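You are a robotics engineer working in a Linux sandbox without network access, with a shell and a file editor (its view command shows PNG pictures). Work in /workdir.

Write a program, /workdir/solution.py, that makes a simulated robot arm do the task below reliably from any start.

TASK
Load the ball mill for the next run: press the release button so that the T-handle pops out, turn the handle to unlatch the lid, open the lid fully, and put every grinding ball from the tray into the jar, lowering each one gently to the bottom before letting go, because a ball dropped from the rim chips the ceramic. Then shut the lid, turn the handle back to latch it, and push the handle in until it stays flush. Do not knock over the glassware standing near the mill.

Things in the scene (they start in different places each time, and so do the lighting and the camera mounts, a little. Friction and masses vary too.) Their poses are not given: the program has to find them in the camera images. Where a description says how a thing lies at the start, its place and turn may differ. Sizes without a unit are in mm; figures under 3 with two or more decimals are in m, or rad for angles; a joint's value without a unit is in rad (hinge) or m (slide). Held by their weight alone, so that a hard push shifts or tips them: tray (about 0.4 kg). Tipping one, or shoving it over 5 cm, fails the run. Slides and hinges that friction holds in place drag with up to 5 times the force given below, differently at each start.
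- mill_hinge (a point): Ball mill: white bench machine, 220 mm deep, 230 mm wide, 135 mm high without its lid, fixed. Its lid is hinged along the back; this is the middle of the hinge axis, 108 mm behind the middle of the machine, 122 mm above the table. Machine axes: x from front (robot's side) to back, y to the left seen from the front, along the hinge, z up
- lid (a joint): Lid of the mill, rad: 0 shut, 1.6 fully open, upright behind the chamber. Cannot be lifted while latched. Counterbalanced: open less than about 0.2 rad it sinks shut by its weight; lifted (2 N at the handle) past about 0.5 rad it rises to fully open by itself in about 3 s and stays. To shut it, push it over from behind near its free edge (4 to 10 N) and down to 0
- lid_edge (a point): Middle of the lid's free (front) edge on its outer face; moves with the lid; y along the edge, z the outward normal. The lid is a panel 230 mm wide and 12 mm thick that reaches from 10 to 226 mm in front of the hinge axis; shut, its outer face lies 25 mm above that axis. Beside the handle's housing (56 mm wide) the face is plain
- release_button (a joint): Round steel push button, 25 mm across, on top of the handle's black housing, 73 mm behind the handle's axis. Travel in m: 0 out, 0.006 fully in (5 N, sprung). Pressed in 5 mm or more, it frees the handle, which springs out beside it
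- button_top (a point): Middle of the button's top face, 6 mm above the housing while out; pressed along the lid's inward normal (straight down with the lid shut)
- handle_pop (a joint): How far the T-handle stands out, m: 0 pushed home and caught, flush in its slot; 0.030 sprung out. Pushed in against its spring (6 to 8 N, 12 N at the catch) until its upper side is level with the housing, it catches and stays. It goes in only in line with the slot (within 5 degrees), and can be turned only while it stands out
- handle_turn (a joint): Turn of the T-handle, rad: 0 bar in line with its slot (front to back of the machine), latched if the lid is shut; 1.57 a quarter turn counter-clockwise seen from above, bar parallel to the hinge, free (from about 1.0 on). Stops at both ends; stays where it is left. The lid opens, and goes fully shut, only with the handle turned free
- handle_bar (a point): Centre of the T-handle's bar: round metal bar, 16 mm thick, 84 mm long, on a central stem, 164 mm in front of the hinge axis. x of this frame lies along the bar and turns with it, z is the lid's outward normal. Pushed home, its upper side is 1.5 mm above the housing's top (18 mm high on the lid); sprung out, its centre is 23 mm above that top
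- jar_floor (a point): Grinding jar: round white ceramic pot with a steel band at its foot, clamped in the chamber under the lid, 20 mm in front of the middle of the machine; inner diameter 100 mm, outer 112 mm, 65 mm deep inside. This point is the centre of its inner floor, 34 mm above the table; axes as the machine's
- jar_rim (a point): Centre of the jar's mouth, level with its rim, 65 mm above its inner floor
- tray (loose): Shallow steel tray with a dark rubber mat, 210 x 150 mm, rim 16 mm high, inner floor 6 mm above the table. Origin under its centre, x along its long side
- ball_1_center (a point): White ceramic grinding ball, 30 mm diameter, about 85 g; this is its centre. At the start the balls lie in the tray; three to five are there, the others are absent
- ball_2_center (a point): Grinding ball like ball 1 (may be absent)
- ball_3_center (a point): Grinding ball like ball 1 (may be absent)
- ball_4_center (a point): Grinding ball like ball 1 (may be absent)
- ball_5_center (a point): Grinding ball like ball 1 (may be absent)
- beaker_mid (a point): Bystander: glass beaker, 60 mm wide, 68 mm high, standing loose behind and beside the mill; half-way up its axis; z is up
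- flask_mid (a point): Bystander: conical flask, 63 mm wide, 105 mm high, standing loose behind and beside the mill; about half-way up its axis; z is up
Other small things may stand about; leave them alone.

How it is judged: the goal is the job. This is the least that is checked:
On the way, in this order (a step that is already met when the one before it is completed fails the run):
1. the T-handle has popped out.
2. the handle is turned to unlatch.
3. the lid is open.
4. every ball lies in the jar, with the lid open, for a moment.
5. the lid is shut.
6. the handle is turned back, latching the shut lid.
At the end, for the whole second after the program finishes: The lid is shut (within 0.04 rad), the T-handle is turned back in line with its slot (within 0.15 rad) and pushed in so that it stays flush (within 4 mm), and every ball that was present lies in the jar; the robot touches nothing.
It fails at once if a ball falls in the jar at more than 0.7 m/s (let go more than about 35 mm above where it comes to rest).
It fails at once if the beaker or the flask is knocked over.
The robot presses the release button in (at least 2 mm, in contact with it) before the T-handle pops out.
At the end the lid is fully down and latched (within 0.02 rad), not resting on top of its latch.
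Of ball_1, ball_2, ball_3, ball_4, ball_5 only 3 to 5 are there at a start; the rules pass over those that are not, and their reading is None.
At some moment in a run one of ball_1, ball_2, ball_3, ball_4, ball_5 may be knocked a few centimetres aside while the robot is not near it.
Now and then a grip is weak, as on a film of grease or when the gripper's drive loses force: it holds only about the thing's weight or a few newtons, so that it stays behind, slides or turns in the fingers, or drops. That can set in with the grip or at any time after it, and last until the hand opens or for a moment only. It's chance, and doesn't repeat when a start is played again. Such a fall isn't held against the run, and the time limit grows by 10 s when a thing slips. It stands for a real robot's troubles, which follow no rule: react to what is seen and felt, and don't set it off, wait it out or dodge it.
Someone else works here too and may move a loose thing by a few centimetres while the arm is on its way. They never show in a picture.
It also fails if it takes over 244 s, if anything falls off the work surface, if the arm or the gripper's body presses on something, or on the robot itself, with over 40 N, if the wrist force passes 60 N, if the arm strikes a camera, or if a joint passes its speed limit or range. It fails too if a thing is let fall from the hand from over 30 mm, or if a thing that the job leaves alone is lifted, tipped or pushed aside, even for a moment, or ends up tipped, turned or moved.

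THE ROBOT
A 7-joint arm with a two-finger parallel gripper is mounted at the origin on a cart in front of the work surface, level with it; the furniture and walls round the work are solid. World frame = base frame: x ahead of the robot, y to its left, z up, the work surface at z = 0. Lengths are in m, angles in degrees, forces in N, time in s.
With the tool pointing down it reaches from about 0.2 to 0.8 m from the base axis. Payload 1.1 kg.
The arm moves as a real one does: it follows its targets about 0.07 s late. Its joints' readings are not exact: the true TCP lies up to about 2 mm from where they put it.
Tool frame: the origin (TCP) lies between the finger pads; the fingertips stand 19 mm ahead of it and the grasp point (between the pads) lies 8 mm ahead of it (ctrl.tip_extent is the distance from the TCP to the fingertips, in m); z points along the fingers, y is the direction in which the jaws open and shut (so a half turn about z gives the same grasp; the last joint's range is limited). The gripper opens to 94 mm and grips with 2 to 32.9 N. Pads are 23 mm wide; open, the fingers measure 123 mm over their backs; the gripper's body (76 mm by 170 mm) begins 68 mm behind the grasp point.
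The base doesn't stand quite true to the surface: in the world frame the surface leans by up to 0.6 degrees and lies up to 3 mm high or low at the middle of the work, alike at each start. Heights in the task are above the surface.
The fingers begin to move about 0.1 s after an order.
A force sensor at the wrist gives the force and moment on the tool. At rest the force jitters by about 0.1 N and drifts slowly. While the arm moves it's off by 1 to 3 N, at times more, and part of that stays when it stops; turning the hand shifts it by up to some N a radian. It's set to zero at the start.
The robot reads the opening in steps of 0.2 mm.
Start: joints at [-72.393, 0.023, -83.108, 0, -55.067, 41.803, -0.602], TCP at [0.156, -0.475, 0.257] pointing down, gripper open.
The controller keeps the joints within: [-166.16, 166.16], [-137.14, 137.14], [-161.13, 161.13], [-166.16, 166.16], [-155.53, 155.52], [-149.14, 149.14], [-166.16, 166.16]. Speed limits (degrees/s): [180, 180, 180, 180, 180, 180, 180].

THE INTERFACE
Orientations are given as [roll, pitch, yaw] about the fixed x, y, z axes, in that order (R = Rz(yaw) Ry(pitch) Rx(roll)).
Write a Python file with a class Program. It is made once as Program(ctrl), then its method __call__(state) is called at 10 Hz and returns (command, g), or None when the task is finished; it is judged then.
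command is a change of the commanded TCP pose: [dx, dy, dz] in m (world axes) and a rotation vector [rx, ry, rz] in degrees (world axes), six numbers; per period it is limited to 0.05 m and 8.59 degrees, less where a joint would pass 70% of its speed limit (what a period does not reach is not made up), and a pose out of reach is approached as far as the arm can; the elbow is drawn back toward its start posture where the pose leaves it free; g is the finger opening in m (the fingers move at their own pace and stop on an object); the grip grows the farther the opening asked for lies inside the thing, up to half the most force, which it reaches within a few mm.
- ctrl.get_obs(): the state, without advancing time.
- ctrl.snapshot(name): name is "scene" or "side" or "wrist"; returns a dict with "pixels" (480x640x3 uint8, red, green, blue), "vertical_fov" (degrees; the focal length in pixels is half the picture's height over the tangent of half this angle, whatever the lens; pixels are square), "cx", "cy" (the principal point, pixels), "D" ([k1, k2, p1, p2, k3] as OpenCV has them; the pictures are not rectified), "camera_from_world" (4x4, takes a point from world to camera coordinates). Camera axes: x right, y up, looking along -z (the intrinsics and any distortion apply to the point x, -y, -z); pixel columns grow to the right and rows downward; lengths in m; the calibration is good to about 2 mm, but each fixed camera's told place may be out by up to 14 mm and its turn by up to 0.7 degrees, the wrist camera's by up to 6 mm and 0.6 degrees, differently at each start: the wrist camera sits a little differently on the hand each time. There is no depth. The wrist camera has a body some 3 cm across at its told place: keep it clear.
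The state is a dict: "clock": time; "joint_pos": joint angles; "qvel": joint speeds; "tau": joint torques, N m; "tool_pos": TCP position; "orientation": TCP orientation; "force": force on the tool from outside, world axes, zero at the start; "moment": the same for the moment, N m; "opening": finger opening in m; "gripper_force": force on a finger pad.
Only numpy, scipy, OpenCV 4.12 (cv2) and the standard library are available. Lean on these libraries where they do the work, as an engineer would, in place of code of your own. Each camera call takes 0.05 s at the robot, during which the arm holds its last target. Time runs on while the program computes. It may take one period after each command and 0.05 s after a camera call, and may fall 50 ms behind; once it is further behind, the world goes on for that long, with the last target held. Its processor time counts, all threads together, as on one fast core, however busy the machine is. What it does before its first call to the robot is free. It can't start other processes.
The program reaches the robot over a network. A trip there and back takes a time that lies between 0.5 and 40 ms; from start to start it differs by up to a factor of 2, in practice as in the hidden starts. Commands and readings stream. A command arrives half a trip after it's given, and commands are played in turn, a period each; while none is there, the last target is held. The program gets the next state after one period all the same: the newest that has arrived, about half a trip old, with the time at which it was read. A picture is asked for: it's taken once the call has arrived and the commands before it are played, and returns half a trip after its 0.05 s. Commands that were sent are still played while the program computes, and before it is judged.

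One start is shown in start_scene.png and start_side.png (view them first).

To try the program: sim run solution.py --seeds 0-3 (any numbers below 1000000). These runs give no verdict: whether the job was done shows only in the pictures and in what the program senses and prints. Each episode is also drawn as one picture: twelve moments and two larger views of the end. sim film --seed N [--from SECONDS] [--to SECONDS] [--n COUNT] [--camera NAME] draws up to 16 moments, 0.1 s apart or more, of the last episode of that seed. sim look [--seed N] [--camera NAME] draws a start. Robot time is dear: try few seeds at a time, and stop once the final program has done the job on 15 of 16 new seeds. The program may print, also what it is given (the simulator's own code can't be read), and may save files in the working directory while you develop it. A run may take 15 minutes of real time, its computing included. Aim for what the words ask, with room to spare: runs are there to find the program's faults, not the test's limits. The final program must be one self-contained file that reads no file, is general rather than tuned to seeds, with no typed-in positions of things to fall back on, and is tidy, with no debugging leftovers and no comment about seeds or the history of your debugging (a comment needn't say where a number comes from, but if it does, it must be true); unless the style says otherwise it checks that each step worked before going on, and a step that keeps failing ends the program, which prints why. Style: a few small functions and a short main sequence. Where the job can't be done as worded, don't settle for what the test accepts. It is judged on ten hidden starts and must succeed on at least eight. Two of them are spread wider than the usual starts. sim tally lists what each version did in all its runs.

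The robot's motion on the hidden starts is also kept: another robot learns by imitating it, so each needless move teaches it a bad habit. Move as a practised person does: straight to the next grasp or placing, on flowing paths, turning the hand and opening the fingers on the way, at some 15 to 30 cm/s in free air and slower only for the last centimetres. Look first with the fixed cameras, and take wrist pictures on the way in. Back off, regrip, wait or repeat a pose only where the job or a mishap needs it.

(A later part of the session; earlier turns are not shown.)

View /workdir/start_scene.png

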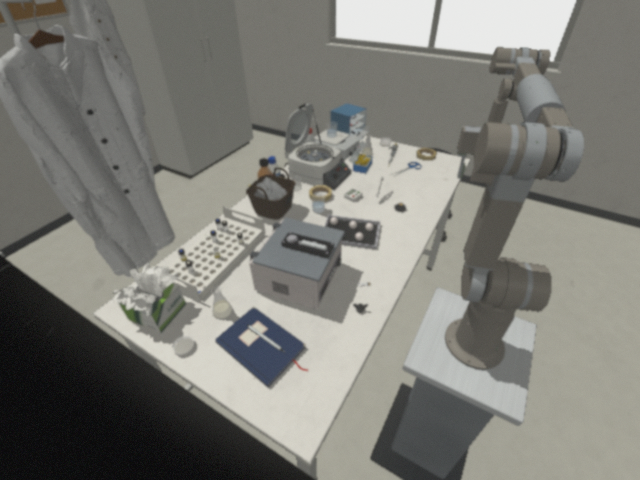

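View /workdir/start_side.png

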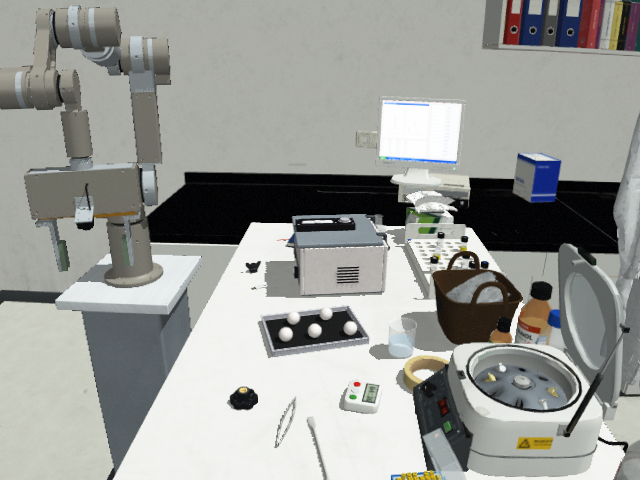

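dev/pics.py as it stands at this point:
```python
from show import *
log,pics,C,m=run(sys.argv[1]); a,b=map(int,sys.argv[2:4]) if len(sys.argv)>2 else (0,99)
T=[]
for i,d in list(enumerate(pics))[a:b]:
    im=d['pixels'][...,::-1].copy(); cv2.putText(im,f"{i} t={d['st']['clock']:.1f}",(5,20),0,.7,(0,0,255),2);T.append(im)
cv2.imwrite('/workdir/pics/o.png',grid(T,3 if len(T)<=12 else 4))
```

```bash
cd /workdir/dev; python3 show.py 3 13 37 | cut -c1-140; python3 pics.py 3 4 30
```

View /workdir/pics/o.png

```text
 13.06 tip -76.7 -387.6  229.3 err  11.2    2.7   41.9 yaw 189.2 F  -0.2   -0.8    0.7 Mz 0.00 o 42.0  0.0 load/pick/go
 13.16 tip -82.7 -389.9  203.7 err   8.6    1.9   42.9 yaw 191.2 F  -0.1    0.1   -0.8 Mz-0.01 o 42.0  0.0 load/pick/go
 13.31 tip -88.0 -392.0  176.9 err   3.7    0.2   41.9 yaw 193.3 F  -1.2   -1.2    1.1 Mz 0.00 o 42.0  0.0 load/pick/go
 13.41 tip -89.0 -393.8  156.3 err   0.1   -2.2   45.5 yaw 194.9 F  -0.8   -0.9    0.8 Mz-0.00 o 42.0  0.0 load/pick/go
 13.51 tip -89.2 -394.1  131.9 err  -4.3   -3.8   42.8 yaw 196.2 F   0.3    0.7   -1.5 Mz-0.02 o 42.0  0.0 load/pick/until
 13.61 tip -87.6 -395.2  107.8 err  -7.1   -6.3   37.1 yaw 196.8 F  -1.1   -0.9   -2.6 Mz 0.01 o 42.0  0.0 load/pick/until
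 13.71 tip -84.9 -394.8   85.3 err  -7.5   -7.0   29.3 yaw 197.1 F  -1.3   -0.4   -1.1 Mz-0.00 o 42.0  0.0 load/pick/until
 13.81 tip -80.9 -392.1   66.6 err  -5.1   -4.8   22.1 yaw 197.5 F  -1.3   -1.3   -0.1 Mz 0.01 o 42.0  0.0 load/pick/until
 13.91 tip -77.5 -389.7   52.3 err  -2.3   -2.6   17.3 yaw 197.6 F   0.0   -0.3   -1.0 Mz-0.01 o 42.0  0.0 load/pick/until
 14.01 tip -75.6 -388.3   41.6 err  -0.4   -1.3   14.3 yaw 197.7 F  -1.0   -0.0   -0.0 Mz 0.00 o 42.0  0.0 load/pick/until
 14.11 tip -75.0 -387.7   33.0 err   0.2   -0.7   12.0 yaw 197.7 F  -1.4    0.5   -0.5 Mz-0.00 o 42.0  0.0 load/pick/until
 14.21 tip -74.9 -387.5   25.9 err   0.3   -0.4    9.1 yaw 197.7 F  -0.8   -0.3   -0.3 Mz-0.01 o 42.0  0.0 load/pick/until
 14.31 tip -75.3 -387.6   20.2 err  -0.0   -0.6    5.5 yaw 197.8 F  -0.0    0.1   -0.9 Mz 0.00 o 42.0  0.0 load/pick/until
 14.41 tip -75.4 -387.6   16.7 err  -0.1   -0.5    2.7 yaw 197.8 F  -0.2   -0.4   -0.6 Mz-0.00 o 42.0  0.0 load/pick/wait
 14.51 tip -75.3 -387.6   15.2 err  -0.0   -0.6    1.2 yaw 197.8 F  -0.6    0.1   -0.6 Mz 0.01 o 42.0  0.0 load/pick/wait
 14.61 tip -75.1 -387.7   15.0 err   0.1   -0.7    1.0 yaw 197.8 F   0.0   -0.6   -0.3 Mz 0.01 o 29.5  4.6 load/pick/wait
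 14.71 tip -75.1 -387.7   14.9 err   0.1   -0.7   -1.3 yaw 197.8 F  -0.9    0.0   -0.5 Mz-0.00 o 29.1 16.4 load/put/until
 14.92 tip -75.1 -387.7   15.0 err   0.1   -0.7   -7.8 yaw 197.8 F  -0.9   -0.1   -0.5 Mz 0.00 o 29.1 13.9 load/put/until
 15.02 tip -75.4 -387.6   15.0 err  -0.2   -2.2  -19.9 yaw 197.8 F  -0.4   -1.1   -0.8 Mz-0.01 o 29.1 13.9 load/put/until
 15.12 tip -79.7 -384.3   18.8 err  -4.3   -4.5  -32.3 yaw 197.8 F   0.0    0.2   -1.6 Mz 0.01 o 29.1 13.9 load/put/until
 15.22 tip -79.0 -381.9   34.1 err  -3.6  -13.1  -33.9 yaw 197.8 F  -1.5   -0.3   -1.3 Mz 0.00 o 29.1 13.9 load/put/until
 15.32 tip -76.4 -376.4   55.0 err  -1.2  -24.5  -28.1 yaw 197.9 F  -1.4   -0.5   -1.0 Mz 0.00 o 29.1 13.9 load/put/until
 15.42 tip -73.8 -365.0   75.2 err   1.3  -34.5  -20.2 yaw 198.0 F   0.1    0.9   -1.5 Mz 0.01 o 29.1 13.9 load/put/until
 15.52 tip -70.9 -348.2   92.9 err   4.1  -41.5  -13.3 yaw 198.1 F   1.1   -0.7   -0.8 Mz-0.01 o 29.1 13.9 load/put/until
 15.62 tip -71.1 -325.6  104.9 err   4.0  -43.0  -11.8 yaw 198.2 F   0.9    0.7   -1.1 Mz 0.01 o 29.1 13.9 load/put/until
 15.72 tip -71.4 -301.2  115.3 err   3.7  -42.7  -12.0 yaw 198.4 F   0.7   -0.7   -1.2 Mz-0.00 o 29.1 13.9 load/put/until
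 15.82 tip -71.4 -276.7  125.7 err   3.7  -42.4  -12.0 yaw 198.5 F  -1.6   -0.2   -2.1 Mz 0.01 o 29.1 13.9 load/put/until
 15.92 tip -71.4 -252.4  136.3 err   3.4  -42.3  -11.4 yaw 198.6 F  -0.7   -0.6   -2.2 Mz 0.01 o 29.1 13.9 load/put/until
 16.02 tip -71.2 -228.0  146.8 err   2.7  -42.4   -9.6 yaw 198.7 F  -1.0   -1.9   -2.0 Mz-0.00 o 29.1 13.9 load/put/until
 16.12 tip -70.7 -203.6  156.4 err   1.4  -42.9   -6.1 yaw 198.9 F  -2.0    0.3   -2.5 Mz 0.01 o 29.1 13.9 load/put/until
 16.22 tip -69.4 -178.8  164.4 err  -0.3  -43.5   -1.8 yaw 199.0 F   1.5   -0.9    0.3 Mz 0.01 o 29.1 13.9 load/put/until
 16.32 tip -67.2 -153.6  169.6 err  -2.0  -43.9    1.9 yaw 199.1 F  -0.3   -1.3   -0.8 Mz 0.01 o 29.1 13.9 load/put/until
 16.42 tip -64.8 -127.8  171.1 err  -4.1  -44.0    3.1 yaw 199.2 F  -3.3   -1.1   -0.1 Mz 0.01 o 29.1 13.9 load/put/until
 16.52 tip -63.0 -101.7  171.1 err  -6.8  -43.9    3.1 yaw 199.3 F  -1.7   -1.0   -1.7 Mz-0.01 o 29.1 13.9 load/put/until
 16.62 tip -60.2  -75.7  172.6 err  -8.1  -41.6    4.6 yaw 199.5 F  -0.7    0.4    0.2 Mz 0.01 o 29.1 13.9 load/put/until
 16.72 tip -56.8  -50.4  172.9 err  -9.2  -35.8    6.1 yaw 199.6 F  -0.2   -1.4    0.2 Mz 0.01 o 29.1 13.9 load/put/until
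 16.87 tip -52.0  -26.9  172.0 err -10.2  -25.3    8.8 yaw 199.8 F  -0.6    0.1   -2.0 Mz 0.01 o 29.1 13.9 load/put/until
 16.97 tip -46.5  -10.8  169.6 err -12.9  -15.6   13.6 yaw 199.9 F  -0.6    0.8    0.2 Mz-0.01 o 29.1 13.9 load/put/until
 17.07 tip -39.2    0.9  164.0 err -15.3   -6.2   18.8 yaw 200.0 F  -0.7    1.0   -0.2 Mz-0.00 o 29.1 13.9 load/put/until
 17.17 tip -30.8    6.1  154.4 err -16.1   -0.9   22.7 yaw 200.1 F   0.2    1.0   -2.5 Mz 0.01 o 29.1 13.9 load/put/until
 17.27 tip -21.9    7.6  141.9 err -14.2    0.6   25.3 yaw 200.1 F   0.4   -0.9   -2.7 Mz 0.01 o 29.1 13.9 load/put/until
 17.37 tip -13.3    8.6  127.5 err  -9.1    1.6   26.2 yaw 200.1 F  -0.0   -1.2   -1.7 Mz 0.00 o 29.1 13.9 load/put/until
 17.47 tip  -6.4    9.4  113.1 err  -3.4    2.4   26.4 yaw 200.1 F   0.2   -0.9   -2.3 Mz-0.01 o 29.1 13.9 load/put/until
 17.57 tip  -0.2   10.1  100.7 err   2.6    3.1   26.6 yaw 200.2 F  -0.4    0.4   -0.7 Mz-0.00 o 29.1 13.9 load/put/until
 17.67 tip  -0.7   10.1   85.7 err   2.2    3.0   21.1 yaw 200.2 F   0.2   -1.3   -1.1 Mz 0.01 o 29.1 13.9 load/put/until
 17.77 tip  -2.4    9.9   72.5 err   0.5    2.8   14.2 yaw 200.3 F   0.5   -0.1   -1.3 Mz 0.01 o 29.1 13.9 load/put/until
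 17.87 tip  -3.0    9.0   63.4 err  -0.0    2.0    9.4 yaw 200.2 F  -1.3    1.1   -1.6 Mz 0.00 o 29.1 13.9 load/put/until
 17.97 tip  -2.9    8.0   57.7 err   0.1    1.0    6.7 yaw 200.1 F  -0.3   -0.5   -0.9 Mz-0.00 o 29.1 13.9 load/put/until
 18.07 tip  -2.7    7.4   54.1 err   0.3    0.3    5.4 yaw 200.0 F  -0.8   -0.6   -1.1 Mz-0.00 o 29.1 13.9 load/put/until
 18.17 tip  -2.7    7.0   51.3 err   0.3    0.0    4.3 yaw 200.0 F   0.1   -1.2   -1.0 Mz 0.01 o 29.1 13.9 load/put/until
 18.27 tip  -2.7    6.9   49.1 err   0.2   -0.2    4.0 yaw 200.0 F   0.1    0.1   -1.1 Mz 0.01 o 29.1 13.9 load/put/_press/press
 18.37 tip  -2.7    6.4   47.4 err   0.3   -0.6    3.6 yaw 200.0 F  -0.2   -0.2   -0.7 Mz 0.00 o 29.1 13.9 load/put/_press/press
 18.47 tip  -2.8    6.4   45.6 err   0.2   -0.6    2.9 yaw 200.0 F  -0.3   -0.3   -1.3 Mz 0.00 o 29.1 13.9 load/put/_press/press
 18.57 tip  -2.9    6.3   44.2 err   0.1   -0.6    2.7 yaw 200.0 F   0.1   -0.4   -1.0 Mz-0.00 o 29.1 13.9 load/put/_press/press
 18.67 tip  -2.8    6.4   43.1 err   0.2   -0.6    2.7 yaw 200.0 F  -0.4    0.1   -1.1 Mz-0.00 o 29.1 13.9 load/put/_press/press
 18.77 tip  -2.8    6.3   42.0 err   0.2   -0.7    2.7 yaw 200.0 F  -0.5    0.1   -1.1 Mz-0.01 o 29.1 13.9 load/put/_press/press
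 18.87 tip  -2.8    6.4   40.9 err   0.1   -0.6    2.7 yaw 200.0 F  -0.4    0.1   -1.0 Mz-0.00 o 29.1 13.9 load/put/_press/press
 18.97 tip  -2.6    6.4   40.0 err   0.4   -0.6    2.6 yaw 200.0 F  -0.3    0.3    0.9 Mz 0.00 o 29.1 13.9 load/put/_press/press
 19.07 tip  -2.3    6.4   39.2 err   0.6   -0.6    2.7 yaw 200.0 F  -0.1   -0.2    0.8 Mz-0.00 o 29.1 13.9 load/put/_press/press
 19.17 tip  -2.4    6.4   38.3 err   0.5   -0.6    2.6 yaw 200.0 F  -0.2   -0.4    0.7 Mz-0.00 o 29.1 13.9 load/put/_press/press
 19.27 tip  -2.6    6.4   37.3 err   0.4   -0.6    1.6 yaw 200.0 F  -0.7   -0.3    1.4 Mz 0.01 o 29.1 13.9 load/put/wait
 19.37 tip  -2.7    6.4   36.7 err   0.3   -0.6    1.0 yaw 200.0 F  -0.5   -0.3    2.6 Mz-0.00 o 29.1 16.5 load/put/wait
 19.47 tip  -2.9    6.4   36.5 err   0.1   -0.6   -1.5 yaw 200.0 F  -0.4   -0.2   -0.4 Mz 0.01 o 33.3  0.0 load/go
 19.57 tip  -3.0    6.3   36.4 err   0.0   -0.7   -8.2 yaw 200.0 F  -0.4   -0.2   -0.2 Mz-0.00 o 33.9  0.0 load/go
 19.67 tip  -3.6    6.3   36.4 err  -0.6   -0.7  -21.5 yaw 200.0 F   0.2    0.1    0.1 Mz 0.00 o 34.1  0.0 load/go
 19.77 tip  -8.2    5.8   40.8 err  -5.0   -1.2  -37.1 yaw 200.0 F  -0.3   -1.4   -0.5 Mz 0.02 o 34.1  0.0 load/go
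 19.87 tip  -7.0    5.9   58.7 err  -3.8   -1.1  -43.7 yaw 200.0 F   0.1   -0.0   -0.8 Mz 0.01 o 34.1  0.0 load/go
 19.97 tip  -4.3    6.2   84.6 err  -0.8    1.4  -42.3 yaw 200.0 F  -2.0   -0.3    0.6 Mz 0.01 o 34.1  0.0 load/pick/go
 20.07 tip  -2.8    5.9  112.0 err   2.0    7.6  -34.8 yaw 200.1 F   0.8    0.3   -1.1 Mz 0.01 o 34.1  0.0 load/pick/go
 20.17 tip  -3.0    2.5  136.0 err   4.6   17.2  -24.0 yaw 200.3 F  -0.6   -0.2   -1.8 Mz 0.00 o 40.6  0.0 load/pick/go
 20.27 tip  -4.7   -6.2  154.0 err   7.1   28.0  -12.7 yaw 200.8 F   0.4   -0.1    0.2 Mz 0.01 o 41.8  0.0 load/pick/go
 20.37 tip  -7.9  -21.5  164.9 err   9.0   36.5   -3.7 yaw 201.5 F  -1.3    0.6   -1.4 Mz-0.00 o 42.0  0.0 load/pick/go
 20.47 tip  -9.7  -42.5  173.4 err  12.7   41.6    4.9 yaw 202.5 F  -0.1   -1.0    1.0 Mz-0.00 o 42.0  0.0 load/pick/go
 20.57 tip -15.3  -67.3  175.8 err  12.6   42.8    7.4 yaw 203.6 F   1.1   -0.4    0.2 Mz-0.01 o 42.0  0.0 load/pick/go
 20.67 tip -21.3  -93.6  175.2 err  11.7   42.5    6.9 yaw 204.7 F  -0.9   -1.5   -0.6 Mz-0.00 o 42.0  0.0 load/pick/go
 20.77 tip -26.8 -119.9  174.8 err  10.6   42.4    6.6 yaw 205.9 F  -2.2   -1.4   -1.7 Mz 0.01 o 42.0  0.0 load/pick/go
 20.87 tip -31.7 -146.2  174.8 err   9.3   42.4    6.5 yaw 207.1 F   0.1    0.3    0.6 Mz 0.00 o 42.0  0.0 load/pick/go
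 20.97 tip -36.5 -172.5  174.7 err   7.2   42.6    6.4 yaw 208.3 F   0.1    0.3   -0.9 Mz-0.00 o 42.0  0.0 load/pick/go
 21.07 tip -42.1 -198.4  174.6 err   4.0   43.2    6.1 yaw 209.4 F  -1.2   -0.5   -1.5 Mz-0.00 o 42.0  0.0 load/pick/go
 21.17 tip -46.5 -224.3  174.6 err   1.8   43.8    6.0 yaw 210.6 F   0.8    0.0   -0.1 Mz-0.00 o 42.0  0.0 load/pick/go
 21.27 tip -48.7 -250.8  174.9 err   1.7   41.9    8.0 yaw 211.8 F   0.3    1.2   -1.0 Mz 0.00 o 42.0  0.0 load/pick/go
 21.37 tip -50.6 -276.8  174.6 err   1.4   36.3   13.7 yaw 213.0 F  -1.0    0.3   -0.5 Mz-0.00 o 42.0  0.0 load/pick/go
 21.47 tip -52.3 -300.3  171.7 err   0.5   26.5   22.7 yaw 214.1 F  -0.3    1.1    0.6 Mz-0.00 o 42.0  0.0 load/pick/go
 21.62 tip -54.5 -319.2  162.7 err  -2.5   14.2   31.5 yaw 215.2 F  -0.9    0.3    0.1 Mz 0.01 o 42.0  0.0 load/pick/go
 21.72 tip -52.4 -330.6  151.4 err  -2.9    3.7   41.3 yaw 216.2 F  -0.2   -0.7    2.3 Mz 0.01 o 42.0  0.0 load/pick/go
 21.82 tip -48.4 -337.1  133.1 err  -2.7   -4.9   44.0 yaw 216.9 F   0.1   -1.7    1.1 Mz-0.00 o 42.0  0.0 load/pick/until
 21.92 tip -47.9 -337.4  107.7 err  -5.7   -7.6   37.0 yaw 217.2 F  -0.9    1.1   -0.4 Mz 0.00 o 42.0  0.0 load/pick/until
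 22.02 tip -47.0 -336.5   84.2 err  -7.3   -8.6   28.2 yaw 217.3 F  -1.0    0.5   -1.6 Mz 0.01 o 42.0  0.0 load/pick/until
 22.12 tip -43.5 -332.8   65.7 err  -5.2   -5.9   21.3 yaw 217.5 F  -0.6   -1.7   -1.3 Mz 0.01 o 42.0  0.0 load/pick/until
 22.22 tip -40.3 -329.9   52.0 err  -2.5   -3.3   17.0 yaw 217.6 F  -0.6   -0.2   -1.3 Mz 0.01 o 42.0  0.0 load/pick/until
 22.32 tip -38.5 -328.2   41.4 err  -0.7   -1.6   14.1 yaw 217.7 F  -1.4    0.6   -0.6 Mz-0.01 o 42.0  0.0 load/pick/until
 22.42 tip -37.9 -327.4   32.9 err  -0.1   -0.8   11.9 yaw 217.7 F  -0.7   -0.2    0.0 Mz 0.00 o 42.0  0.0 load/pick/until
 22.52 tip -37.7 -327.2   25.8 err   0.0   -0.6    9.0 yaw 217.8 F  -0.4   -0.5   -0.0 Mz 0.00 o 42.0  0.0 load/pick/until
 22.62 tip -37.8 -327.1   20.2 err  -0.0   -0.5    5.5 yaw 217.8 F  -0.3   -0.4   -0.1 Mz 0.00 o 42.0  0.0 load/pick/until
 22.72 tip -37.9 -327.0   16.7 err  -0.0   -0.4    2.7 yaw 217.8 F  -0.2   -0.3   -0.0 Mz-0.00 o 42.0  0.0 load/pick/wait
 22.82 tip -37.8 -327.0   15.2 err   0.0   -0.4    1.2 yaw 217.8 F  -0.4   -0.2   -0.4 Mz-0.00 o 42.0  0.0 load/pick/wait
 22.92 tip -37.6 -327.1   15.0 err   0.2   -0.5    1.0 yaw 217.8 F   1.0   -0.8   -0.0 Mz-0.00 o 29.5  4.6 load/pick/wait
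 23.02 tip -37.6 -327.1   14.9 err   0.2   -0.5   -1.3 yaw 217.8 F  -0.1   -0.1   -0.2 Mz 0.00 o 29.1 16.4 load/put/until
 23.12 tip -37.6 -327.1   15.0 err   0.2   -0.5   -8.0 yaw 217.7 F  -0.1    0.1   -0.3 Mz-0.00 o 29.1 16.5 load/put/until
 23.22 tip -38.0 -326.9   15.0 err  -0.1   -2.0  -20.4 yaw 217.7 F   0.8   -0.5   -0.4 Mz-0.00 o 29.1 16.4 load/put/until
 23.32 tip -42.4 -324.3   19.1 err  -4.3   -4.7  -33.4 yaw 217.4 F   0.5   -0.4   -2.2 Mz 0.01 o 29.1 16.4 load/put/until
 23.42 tip -41.9 -321.7   34.8 err  -3.7  -12.8  -36.1 yaw 217.1 F   0.6   -1.0   -2.3 Mz-0.01 o 29.1 16.4 load/put/until
 23.52 tip -39.2 -316.1   56.9 err  -0.9  -23.6  -31.5 yaw 216.6 F  -0.3   -1.1   -1.2 Mz-0.01 o 29.1 16.4 load/put/until
 23.62 tip -38.0 -304.1   77.6 err   0.5  -32.1  -25.9 yaw 216.1 F   0.3   -0.1   -0.9 Mz 0.01 o 29.1 16.5 load/put/until
 23.72 tip -36.1 -287.3   97.1 err   2.7  -37.9  -20.4 yaw 215.6 F  -0.5   -0.4   -1.9 Mz 0.00 o 29.1 16.4 load/put/until
 23.82 tip -34.0 -266.7  114.6 err   4.9  -40.3  -16.7 yaw 215.1 F   0.1    0.8   -0.4 Mz-0.00 o 29.1 16.4 load/put/until
 23.92 tip -34.6 -243.5  128.5 err   4.7  -40.3  -15.6 yaw 214.6 F   0.2    1.3   -0.4 Mz 0.00 o 29.1 16.4 load/put/until
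 24.02 tip -35.0 -220.1  141.8 err   4.7  -40.7  -13.0 yaw 214.1 F   1.0    0.9   -1.2 Mz 0.00 o 29.1 16.4 load/put/until
 24.12 tip -35.3 -196.5  154.1 err   5.0  -41.9   -8.2 yaw 213.6 F  -1.1    0.3   -1.5 Mz-0.00 o 29.1 16.4 load/put/until
 24.22 tip -35.6 -172.3  163.9 err   5.4  -43.3   -2.4 yaw 213.0 F   0.9    0.1   -1.0 Mz 0.00 o 29.1 16.4 load/put/until
 24.32 tip -36.1 -147.1  170.3 err   5.6  -44.4    2.5 yaw 212.5 F   0.6   -0.5   -1.8 Mz 0.00 o 29.1 16.4 load/put/until
 24.42 tip -36.9 -121.0  173.4 err   5.6  -45.1    5.4 yaw 212.0 F  -1.5   -0.0   -1.0 Mz 0.00 o 29.1 16.4 load/put/until
 24.52 tip -38.3  -94.2  174.3 err   5.1  -42.9    6.3 yaw 211.5 F  -0.7   -0.6    0.0 Mz-0.01 o 29.1 16.4 load/put/until
 24.62 tip -39.8  -67.9  174.2 err   3.9  -36.7    8.0 yaw 211.0 F   0.1    0.2   -0.2 Mz-0.01 o 29.1 16.4 load/put/until
 24.77 tip -41.0  -43.2  173.3 err   1.7  -25.3   12.5 yaw 210.6 F   0.3   -2.2   -1.2 Mz-0.00 o 29.1 16.5 load/put/until
 24.87 tip -41.8  -26.5  172.2 err  -1.1  -15.4   21.4 yaw 210.3 F   0.0   -0.1   -0.6 Mz 0.01 o 29.1 16.4 load/put/until
 24.97 tip -40.4  -14.7  167.0 err  -2.5   -5.8   30.3 yaw 210.2 F  -0.6    1.4    0.0 Mz 0.00 o 29.1 16.4 load/put/until
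 25.07 tip -38.1   -9.3  152.8 err  -2.5   -0.4   31.7 yaw 210.1 F   0.0    0.5   -0.5 Mz 0.00 o 29.1 16.4 load/put/until
 25.17 tip -36.7   -8.2  134.5 err  -2.3    0.7   28.7 yaw 210.0 F   0.6    0.5   -1.6 Mz 0.01 o 29.1 16.5 load/put/until
 25.27 tip -35.5   -8.1  116.7 err  -1.5    0.9   24.0 yaw 210.0 F   0.5   -0.4   -1.8 Mz 0.01 o 29.1 16.5 load/put/until
 25.37 tip -34.8   -8.0  101.2 err  -0.8    0.9   19.4 yaw 210.0 F   0.2   -0.2   -0.9 Mz-0.01 o 29.1 16.4 load/put/until
 25.47 tip -34.5   -8.0   88.7 err  -0.5    0.9   15.4 yaw 210.0 F   0.1    0.0   -0.5 Mz-0.01 o 29.1 16.5 load/put/until
 25.57 tip -34.4   -8.0   78.9 err  -0.4    0.9   11.7 yaw 210.0 F  -0.3    0.4   -0.7 Mz-0.01 o 29.1 16.4 load/put/until
 25.67 tip -34.3   -8.0   71.5 err  -0.3    1.0    8.8 yaw 210.0 F  -0.2   -0.9   -1.3 Mz-0.01 o 29.1 16.5 load/put/until
 25.77 tip -34.1   -8.0   66.2 err  -0.1    1.0    7.2 yaw 210.0 F  -0.6    0.1   -1.0 Mz-0.01 o 29.1 16.4 load/put/until
 25.87 tip -33.9   -8.5   62.2 err   0.1    0.5    6.9 yaw 210.0 F  -0.3   -0.8   -1.2 Mz 0.00 o 29.1 16.4 load/put/until
 25.97 tip -33.8   -8.6   58.6 err   0.2    0.4    6.7 yaw 210.0 F   0.2   -0.3   -2.2 Mz 0.00 o 29.1 16.4 load/put/until
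 26.07 tip -33.8   -8.6   55.0 err  -0.1    0.4    5.9 yaw 210.0 F  -0.6    0.2   -2.1 Mz 0.00 o 29.1 16.4 load/put/until
 26.17 tip -33.9   -8.6   51.6 err  -1.0    0.4    4.4 yaw 210.0 F   0.2    0.2   -1.2 Mz-0.00 o 29.1 16.4 load/put/until
 26.27 tip -33.5   -8.5   49.1 err  -2.3    0.4    2.9 yaw 210.0 F  -0.5   -0.0   -1.2 Mz 0.01 o 29.1 16.5 load/put/until
 26.37 tip -33.3   -8.5   46.7 err  -4.5    0.3    0.9 yaw 210.0 F  -0.1   -0.5   -1.6 Mz-0.01 o 29.1 16.4 load/put/until
 26.47 tip -33.6   -8.6   43.7 err  -7.7    0.3   -2.0 yaw 210.1 F  -0.5    0.1   -1.7 Mz 0.01 o 29.1 16.5 load/put/until
 26.57 tip -31.0   -8.3   42.9 err  -8.4    0.4   -2.6 yaw 210.1 F  -1.1   -0.4   -1.0 Mz 0.00 o 29.1 16.5 load/put/until
 26.67 tip -26.3   -7.9   44.3 err  -7.0    0.8   -1.0 yaw 210.1 F  -0.1   -0.2   -1.2 Mz-0.00 o 29.1 16.4 load/put/until
 26.77 tip -21.9   -7.7   45.3 err  -5.7    0.9    0.1 yaw 210.1 F  -0.1   -0.4   -1.7 Mz-0.00 o 29.1 16.4 load/put/until
 26.87 tip -18.3   -8.3   45.6 err  -4.5    0.3    0.5 yaw 210.1 F  -0.3   -0.3   -1.4 Mz-0.00 o 29.1 16.5 load/put/until
 26.97 tip -15.3   -8.6   45.6 err  -3.2   -0.1    0.6 yaw 210.0 F  -0.3   -0.1   -1.5 Mz 0.00 o 29.1 16.4 load/put/until
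 27.07 tip -13.0   -9.2   45.6 err  -1.7   -0.6    1.8 yaw 210.0 F  -0.3   -0.6   -1.7 Mz 0.00 o 29.1 16.5 load/put/_press/press
 27.17 tip -11.5   -9.2   45.4 err  -0.5   -0.7    2.6 yaw 210.0 F  -0.4   -0.4   -1.4 Mz 0.01 o 29.1 16.4 load/put/_press/press
 27.27 tip -11.2   -9.3   44.3 err  -0.2   -0.8    2.6 yaw 210.0 F  -1.0   -0.3   -1.6 Mz 0.00 o 29.1 16.4 load/put/_press/press
 27.37 tip -11.2   -9.3   43.4 err  -0.2   -0.8    2.7 yaw 210.0 F  -0.7   -0.7   -1.2 Mz 0.01 o 29.1 16.5 load/put/_press/press
 27.47 tip -11.1   -9.3   42.8 err  -0.1   -0.8    3.3 yaw 210.0 F  -1.0   -0.8   -1.7 Mz 0.00 o 29.1 16.5 load/put/_press/press
 27.57 tip -10.9   -9.3   42.1 err   0.1   -0.8    3.7 yaw 210.0 F  -2.1   -1.6   -1.7 Mz 0.01 o 29.1 16.5 load/put/_press/press
 27.67 tip -10.7   -9.4   41.3 err   0.3   -0.9    3.9 yaw 210.0 F  -3.2   -2.7   -0.1 Mz 0.00 o 29.1 16.5 load/put/_press/press
 27.77 tip -10.5   -9.4   41.1 err   0.5   -0.9    3.6 yaw 210.0 F  -5.7   -2.9    5.7 Mz 0.02 o 29.1 16.4 load/put/wait
 27.87 tip -10.4   -9.4   41.1 err   0.6   -0.9    3.6 yaw 210.0 F  -6.2   -3.2    7.0 Mz 0.01 o 29.1 16.5 load/put/wait
 27.97 tip  -6.8   -9.0   40.9 err   4.0   -0.5    1.2 yaw 210.0 F  -0.1   -0.6   -0.4 Mz 0.01 o 33.3  0.0 load/go
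 28.07 tip  -6.8   -9.0   40.7 err   4.0   -0.5   -5.5 yaw 210.0 F  -0.5   -0.5   -0.5 Mz 0.00 o 33.9  0.0 load/go
 28.17 tip  -8.1   -9.1   40.7 err   2.8   -0.6  -18.7 yaw 210.0 F   0.5   -0.4   -0.9 Mz 0.01 o 34.1  0.1 load/go
 28.27 tip -14.2   -9.6   44.0 err  -3.0   -1.1  -35.1 yaw 210.0 F  -1.6   -0.5   -2.1 Mz-0.00 o 34.1  0.0 load/go
 28.37 tip -15.0   -9.7   60.0 err  -3.8   -1.2  -43.3 yaw 210.0 F  -1.5    0.2   -0.3 Mz-0.01 o 34.1  0.0 load/go
 28.47 tip -12.4   -9.5   85.4 err  -1.0    1.2  -42.0 yaw 210.0 F  -0.6    1.0   -1.5 Mz 0.00 o 34.1  0.0 load/pick/go
 28.57 tip -10.8   -9.5  112.7 err   1.7    7.6  -34.4 yaw 210.0 F  -0.1    0.2   -1.0 Mz-0.00 o 34.1  0.0 load/pick/go
 28.67 tip -10.7  -12.7  136.5 err   3.9   17.4  -23.7 yaw 209.4 F  -0.4   -0.8   -1.3 Mz 0.00 o 40.6  0.0 load/pick/go
 28.77 tip -12.1  -21.3  154.2 err   5.8   28.1  -12.4 yaw 207.8 F   0.4    0.2    1.3 Mz-0.00 o 41.8  0.0 load/pick/go
 28.87 tip -14.9  -36.8  164.6 err   7.0   36.4   -4.1 yaw 205.1 F  -0.8    1.4   -0.7 Mz-0.01 o 42.0  0.0 load/pick/go
 28.97 tip -17.0  -57.9  171.3 err   9.3   41.2    2.8 yaw 201.5 F   0.2   -0.4   -2.1 Mz-0.00 o 42.0  0.0 load/pick/go
 29.07 tip -19.6  -82.7  175.2 err  10.8   42.4    6.9 yaw 197.2 F   0.3   -1.0   -0.6 Mz 0.00 o 42.0  0.0 load/pick/go
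 29.17 tip -24.8 -108.8  174.9 err   8.9   42.2    6.6 yaw 192.7 F  -0.1   -0.2   -0.4 Mz-0.01 o 42.0  0.0 load/pick/go
 29.27 tip -28.9 -134.9  174.5 err   6.8   42.1    6.3 yaw 188.1 F   0.3   -0.1    1.3 Mz 0.01 o 42.0  0.0 load/pick/go
 29.37 tip -33.1 -160.7  174.5 err   2.9   42.3    6.3 yaw 183.6 F  -0.3   -1.1    1.3 Mz 0.01 o 42.0  0.0 load/pick/go
 29.47 tip -37.2 -186.1  174.2 err  -2.5   43.0    5.9 yaw 179.1 F  -1.0    1.2   -1.2 Mz 0.00 o 42.0  0.0 load/pick/go
 29.57 tip -37.6 -211.9  174.3 err  -5.1   43.4    5.9 yaw 174.6 F  -0.8    1.8    0.1 Mz 0.01 o 42.0  0.0 load/pick/go
 29.67 tip -35.9 -238.0  174.5 err  -5.9   43.4    5.9 yaw 170.0 F   0.1    0.2   -1.8 Mz-0.00 o 42.0  0.0 load/pick/go
 29.77 tip -33.6 -264.0  174.7 err  -6.0   43.5    5.9 yaw 165.5 F   0.6    0.2   -1.9 Mz 0.00 o 42.0  0.0 load/pick/go
 29.87 tip -31.0 -290.1  174.8 err  -5.8   41.6    7.9 yaw 161.0 F   0.8   -0.4    0.1 Mz-0.00 o 42.0  0.0 load/pick/go
 29.97 tip -28.4 -315.7  174.5 err  -5.1   36.0   13.7 yaw 156.4 F  -0.5   -1.5    1.6 Mz 0.00 o 42.0  0.0 load/pick/go
 30.07 tip -25.9 -338.9  171.5 err  -4.4   26.9   22.7 yaw 151.9 F   0.2    0.1   -0.5 Mz 0.01 o 42.0  0.0 load/pick/go
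 30.23 tip -24.3 -357.6  162.3 err  -4.8   16.3   31.2 yaw 147.3 F  -0.5   -0.0    1.3 Mz 0.01 o 42.0  0.0 load/pick/go
 30.32 tip -22.2 -368.5  149.6 err  -5.6    9.8   39.5 yaw 143.6 F  -1.1   -1.1   -1.2 Mz-0.00 o 42.0  0.0 load/pick/go
 30.43 tip -17.9 -377.0  133.3 err  -4.9    4.1   44.3 yaw 140.7 F   0.7   -2.5   -0.0 Mz-0.00 o 42.0  0.0 load/pick/until
 30.52 tip -13.1 -381.9  113.5 err  -3.7    1.7   42.8 yaw 138.8 F  -0.4   -0.8   -1.1 Mz-0.00 o 42.0  0.0 load/pick/until
 30.62 tip -10.3 -383.7   89.7 err  -3.4    1.7   33.7 yaw 138.0 F  -0.1   -1.9    0.4 Mz 0.00 o 42.0  0.0 load/pick/until
 30.73 tip  -8.1 -385.0   68.7 err  -2.5    1.4   24.2 yaw 137.8 F   0.3   -0.7    0.8 Mz-0.00 o 42.0  0.0 load/pick/until
 30.82 tip  -6.2 -386.1   53.2 err  -1.1    0.6   18.2 yaw 137.7 F  -0.1    0.2    0.9 Mz-0.01 o 42.0  0.0 load/pick/until
 30.93 tip  -5.2 -386.7   42.0 err   0.0   -0.0   14.7 yaw 137.8 F   0.5   -0.5   -0.1 Mz 0.02 o 42.0  0.0 load/pick/until
 31.02 tip  -4.9 -386.9   33.2 err   0.3   -0.3   12.2 yaw 137.7 F   0.1    0.3   -0.3 Mz 0.00 o 42.0  0.0 load/pick/until
 31.12 tip  -4.9 -386.9   26.1 err   0.3   -0.2    9.3 yaw 137.7 F  -0.2   -0.2   -0.1 Mz 0.01 o 42.0  0.0 load/pick/until
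 31.23 tip  -5.0 -386.8   20.4 err   0.2   -0.2    5.7 yaw 137.7 F  -0.1    0.2   -0.5 Mz 0.00 o 42.0  0.0 load/pick/until
 31.32 tip  -5.1 -386.8   16.8 err   0.1   -0.1    2.8 yaw 137.7 F   0.2   -0.5   -0.6 Mz 0.00 o 42.0  0.0 load/pick/wait
 31.43 tip  -5.0 -386.8   15.2 err   0.2   -0.1    1.2 yaw 137.7 F  -0.1   -0.1   -0.4 Mz 0.00 o 42.0  0.0 load/pick/wait
 31.52 tip  -4.9 -386.9   15.0 err   0.3   -0.2    1.0 yaw 137.7 F   0.2    0.9   -0.5 Mz-0.01 o 29.5  4.6 load/pick/wait
 31.62 tip  -4.8 -386.9   15.0 err   0.3   -0.2   -1.3 yaw 137.7 F  -0.3    0.1   -0.4 Mz-0.00 o 29.1 16.4 load/put/until
 31.73 tip  -4.8 -386.9   15.0 err   0.3   -0.2   -7.9 yaw 137.7 F  -0.2    0.1   -0.4 Mz 0.00 o 29.1 16.5 load/put/until
 31.82 tip  -5.1 -386.8   15.0 err   0.4   -1.8  -20.1 yaw 137.8 F   0.2   -0.3   -1.0 Mz 0.00 o 29.1 16.5 load/put/until
 31.93 tip  -9.5 -384.2   18.3 err  -2.9   -4.8  -33.3 yaw 138.0 F  -0.5    0.3   -3.8 Mz-0.01 o 29.1 16.5 load/put/until
 32.02 tip -10.8 -383.4   33.5 err  -2.3  -15.1  -35.3 yaw 138.2 F  -0.6   -0.2   -2.1 Mz-0.01 o 29.1 16.4 load/put/until
 32.12 tip -10.7 -380.6   55.2 err   0.5  -29.1  -29.2 yaw 138.5 F  -0.3   -1.8   -0.8 Mz-0.00 o 29.1 16.5 load/put/until
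 32.23 tip  -8.8 -370.7   77.8 err   5.7  -40.4  -19.5 yaw 139.2 F   0.1   -1.4   -1.4 Mz 0.00 o 29.1 16.4 load/put/until
 32.33 tip -10.7 -352.7   94.4 err   7.7  -46.0  -14.2 yaw 139.8 F   1.1   -1.2   -1.8 Mz-0.00 o 29.1 16.5 load/put/until
 32.42 tip -15.4 -329.8  106.6 err   7.2  -47.0  -13.2 yaw 140.5 F  -0.9   -1.4   -0.0 Mz-0.01 o 29.1 16.4 load/put/until
 32.52 tip -19.6 -305.6  117.7 err   7.0  -46.7  -13.3 yaw 141.2 F  -1.0   -2.1   -2.1 Mz 0.01 o 29.1 16.4 load/put/until
 32.62 tip -23.4 -281.5  128.8 err   7.1  -46.4  -13.1 yaw 141.9 F  -0.1   -1.6   -1.4 Mz-0.00 o 29.1 16.4 load/put/until
 32.73 tip -27.1 -257.5  140.0 err   7.1  -46.6  -11.8 yaw 142.6 F   1.2   -0.5   -1.1 Mz-0.00 o 29.1 16.4 load/put/until
 32.83 tip -30.3 -233.5  150.8 err   6.9  -47.3   -8.9 yaw 143.2 F  -0.5    1.0    0.4 Mz-0.00 o 29.1 16.4 load/put/until
 32.92 tip -33.0 -209.2  160.2 err   6.3  -48.3   -4.6 yaw 143.9 F  -0.1   -1.5   -1.3 Mz-0.00 o 29.1 16.4 load/put/until
 33.02 tip -35.2 -184.2  167.3 err   5.5  -49.4    0.1 yaw 144.6 F  -0.9   -0.5   -0.8 Mz-0.00 o 29.1 16.4 load/put/until
 33.12 tip -37.2 -158.4  171.5 err   4.4  -50.0    3.5 yaw 145.2 F  -1.4   -0.2   -0.3 Mz 0.00 o 29.1 16.4 load/put/until
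 33.23 tip -38.9 -131.9  173.3 err   3.5  -50.2    5.3 yaw 145.9 F  -0.8    0.3   -1.2 Mz 0.00 o 29.1 16.4 load/put/until
 33.33 tip -39.5 -105.3  173.6 err   3.6  -50.2    5.6 yaw 146.6 F  -0.8   -2.5    0.2 Mz-0.00 o 29.1 16.4 load/put/until
 33.42 tip -40.0  -78.5  173.4 err   3.8  -47.8    5.4 yaw 147.3 F   0.2   -1.5   -2.3 Mz 0.00 o 29.1 16.4 load/put/until
 33.52 tip -40.4  -52.3  173.3 err   3.6  -41.9    6.5 yaw 148.0 F   0.6   -1.4    1.5 Mz 0.00 o 29.1 16.4 load/put/until
 33.67 tip -41.2  -27.3  173.3 err   2.4  -30.8   10.1 yaw 148.4 F   1.4    0.0   -2.1 Mz 0.00 o 29.1 16.4 load/put/until
 33.77 tip -42.2   -9.8  173.2 err   0.0  -21.3   17.1 yaw 147.9 F   1.4    0.3   -0.4 Mz 0.01 o 29.1 16.4 load/put/until
 33.88 tip -42.0    2.9  169.9 err  -1.7  -12.6   24.5 yaw 146.0 F  -0.6    1.5   -0.7 Mz 0.00 o 29.1 16.4 load/put/until
 33.98 tip -40.1    9.9  161.7 err  -1.8   -7.4   29.1 yaw 142.4 F  -0.0    0.3   -0.7 Mz 0.00 o 29.1 16.4 load/put/until
 34.08 tip -38.1   13.2  150.0 err  -1.3   -5.4   31.3 yaw 138.1 F   0.9   -0.8   -1.0 Mz 0.01 o 29.1 16.4 load/put/until
 34.17 tip -36.2   14.8  136.6 err  -0.1   -4.5   31.4 yaw 134.1 F   0.7   -0.9   -1.3 Mz 0.01 o 29.1 16.4 load/put/until
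 34.27 tip -34.9   15.8  122.6 err   0.9   -3.7   30.0 yaw 131.4 F   0.1    0.2   -2.0 Mz 0.00 o 29.1 16.4 load/put/until
 34.38 tip -34.0   16.6  108.8 err   1.8   -2.9   27.0 yaw 130.1 F  -0.8   -0.6   -1.4 Mz-0.00 o 29.1 16.4 load/put/until
 34.48 tip -34.5   17.6   94.2 err   1.4   -1.9   20.9 yaw 129.8 F  -0.7    0.7   -1.3 Mz-0.01 o 29.1 16.5 load/put/until
 34.58 tip -35.6   18.3   81.7 err   0.4   -1.2   14.4 yaw 129.9 F   0.1   -0.3   -2.0 Mz-0.01 o 29.1 16.5 load/put/until
 34.67 tip -35.9   18.4   72.7 err   0.0   -1.0   10.0 yaw 129.9 F  -0.1    0.2   -1.6 Mz-0.00 o 29.1 16.5 load/put/until
 34.77 tip -35.9   18.8   66.7 err   0.1   -0.6    7.7 yaw 130.0 F  -0.0   -0.1   -1.4 Mz-0.00 o 29.1 16.5 load/put/until
 34.88 tip -35.8   19.0   62.5 err   0.2   -0.5    7.2 yaw 130.0 F  -0.1   -0.0   -1.1 Mz-0.00 o 29.1 16.5 load/put/until
 34.98 tip -35.7   19.1   58.8 err   0.3   -0.3    6.9 yaw 130.0 F   0.2   -0.2   -0.7 Mz 0.01 o 29.1 16.4 load/put/until
 35.08 tip -35.8   19.2   55.1 err  -0.1   -0.2    6.0 yaw 130.0 F  -0.9    0.6   -1.3 Mz-0.00 o 29.1 16.4 load/put/until
 35.17 tip -35.8   19.1   51.7 err  -0.9    0.0    4.5 yaw 130.0 F  -0.3   -0.1   -1.2 Mz 0.00 o 29.1 16.4 load/put/until
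 35.27 tip -35.5   19.2   49.1 err  -2.2    0.6    2.9 yaw 130.6 F  -0.5    0.1   -1.8 Mz 0.01 o 29.1 16.5 load/put/until
 35.38 tip -35.2   19.2   46.9 err  -4.2    1.5    1.2 yaw 131.8 F   0.7    0.0   -0.4 Mz-0.00 o 29.1 16.4 load/put/until
 35.48 tip -35.4   19.2   44.0 err  -7.3    2.4   -1.5 yaw 133.9 F   0.2   -0.5   -0.5 Mz 0.00 o 29.1 16.4 load/put/until
 35.58 tip -34.7   19.0   41.9 err  -9.7    3.3   -3.5 yaw 136.7 F  -1.9   -2.0    1.9 Mz-0.00 o 28.9 19.5 load/put/until
 35.67 tip -32.9   18.3   41.9 err   0.2    0.1    1.1 yaw 140.1 F  -2.3   -5.9    3.9 Mz 0.05 o 28.9 22.5 load/put/_press/press
 35.77 tip -31.6   17.9   41.3 err   1.4   -0.2    0.6 yaw 141.8 F  -1.6   -5.8   10.7 Mz-0.02 o 28.9 21.6 load/put/wait
 35.88 tip -31.5   17.9   41.0 err   1.4   -0.3    0.3 yaw 141.8 F  -0.4   -4.4   13.0 Mz-0.09 o 28.9 18.0 load/put/wait
 35.98 tip -32.4   16.2   40.2 err   0.5   -1.9   -2.7 yaw 141.9 F  -3.4  -11.2   10.2 Mz-0.01 o 33.1  5.6 load/go
 36.08 tip -32.6   16.0   40.2 err   0.4   -2.1   -9.1 yaw 141.9 F  -5.8  -12.3   12.3 Mz 0.05 o 33.9  6.3 load/go
 36.17 tip -32.8   15.9   40.8 err   0.2   -2.2  -21.4 yaw 141.9 F   1.4  -10.0   -7.0 Mz-0.16 o 33.9  5.1 load/go
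 36.27 tip -35.1   15.8   44.3 err  -2.0   -2.3  -37.1 yaw 141.9 F   2.4   -4.0   -5.4 Mz-0.12 o 33.9  2.7 load/go
 36.38 tip -38.0   15.9   58.6 err  -4.7   -2.2  -46.4 yaw 141.9 F  -0.1    0.1   -2.2 Mz-0.01 o 34.1  0.2 load/go
 36.48 tip -36.0   16.6   83.6 err  -2.8    0.4  -44.9 yaw 141.8 F  -0.4   -3.7   -1.8 Mz-0.02 o 34.1  1.0 load/pick/go
 36.58 tip -33.2   18.2  111.8 err  -0.1    7.5  -35.8 yaw 142.2 F  -1.6    0.5    0.3 Mz-0.00 o 34.1  0.0 load/pick/go
 36.67 tip -32.1   17.4  136.6 err   1.4   17.8  -23.9 yaw 143.4 F  -1.1    1.4    0.7 Mz 0.00 o 40.6  0.0 load/pick/go
 36.77 tip -31.9   10.3  154.3 err   2.0   27.6  -12.5 yaw 145.9 F  -1.0   -0.3   -0.1 Mz-0.01 o 41.8  0.0 load/pick/go
 36.88 tip -32.1   -2.6  164.9 err   2.4   35.3   -3.9 yaw 150.0 F  -1.4   -0.1    1.4 Mz-0.00 o 42.0  0.0 load/pick/go
 36.98 tip -32.7  -20.7  169.6 err   2.5   39.6    0.9 yaw 155.6 F  -0.2    0.3   -0.6 Mz 0.00 o 42.0  0.0 load/pick/go
```

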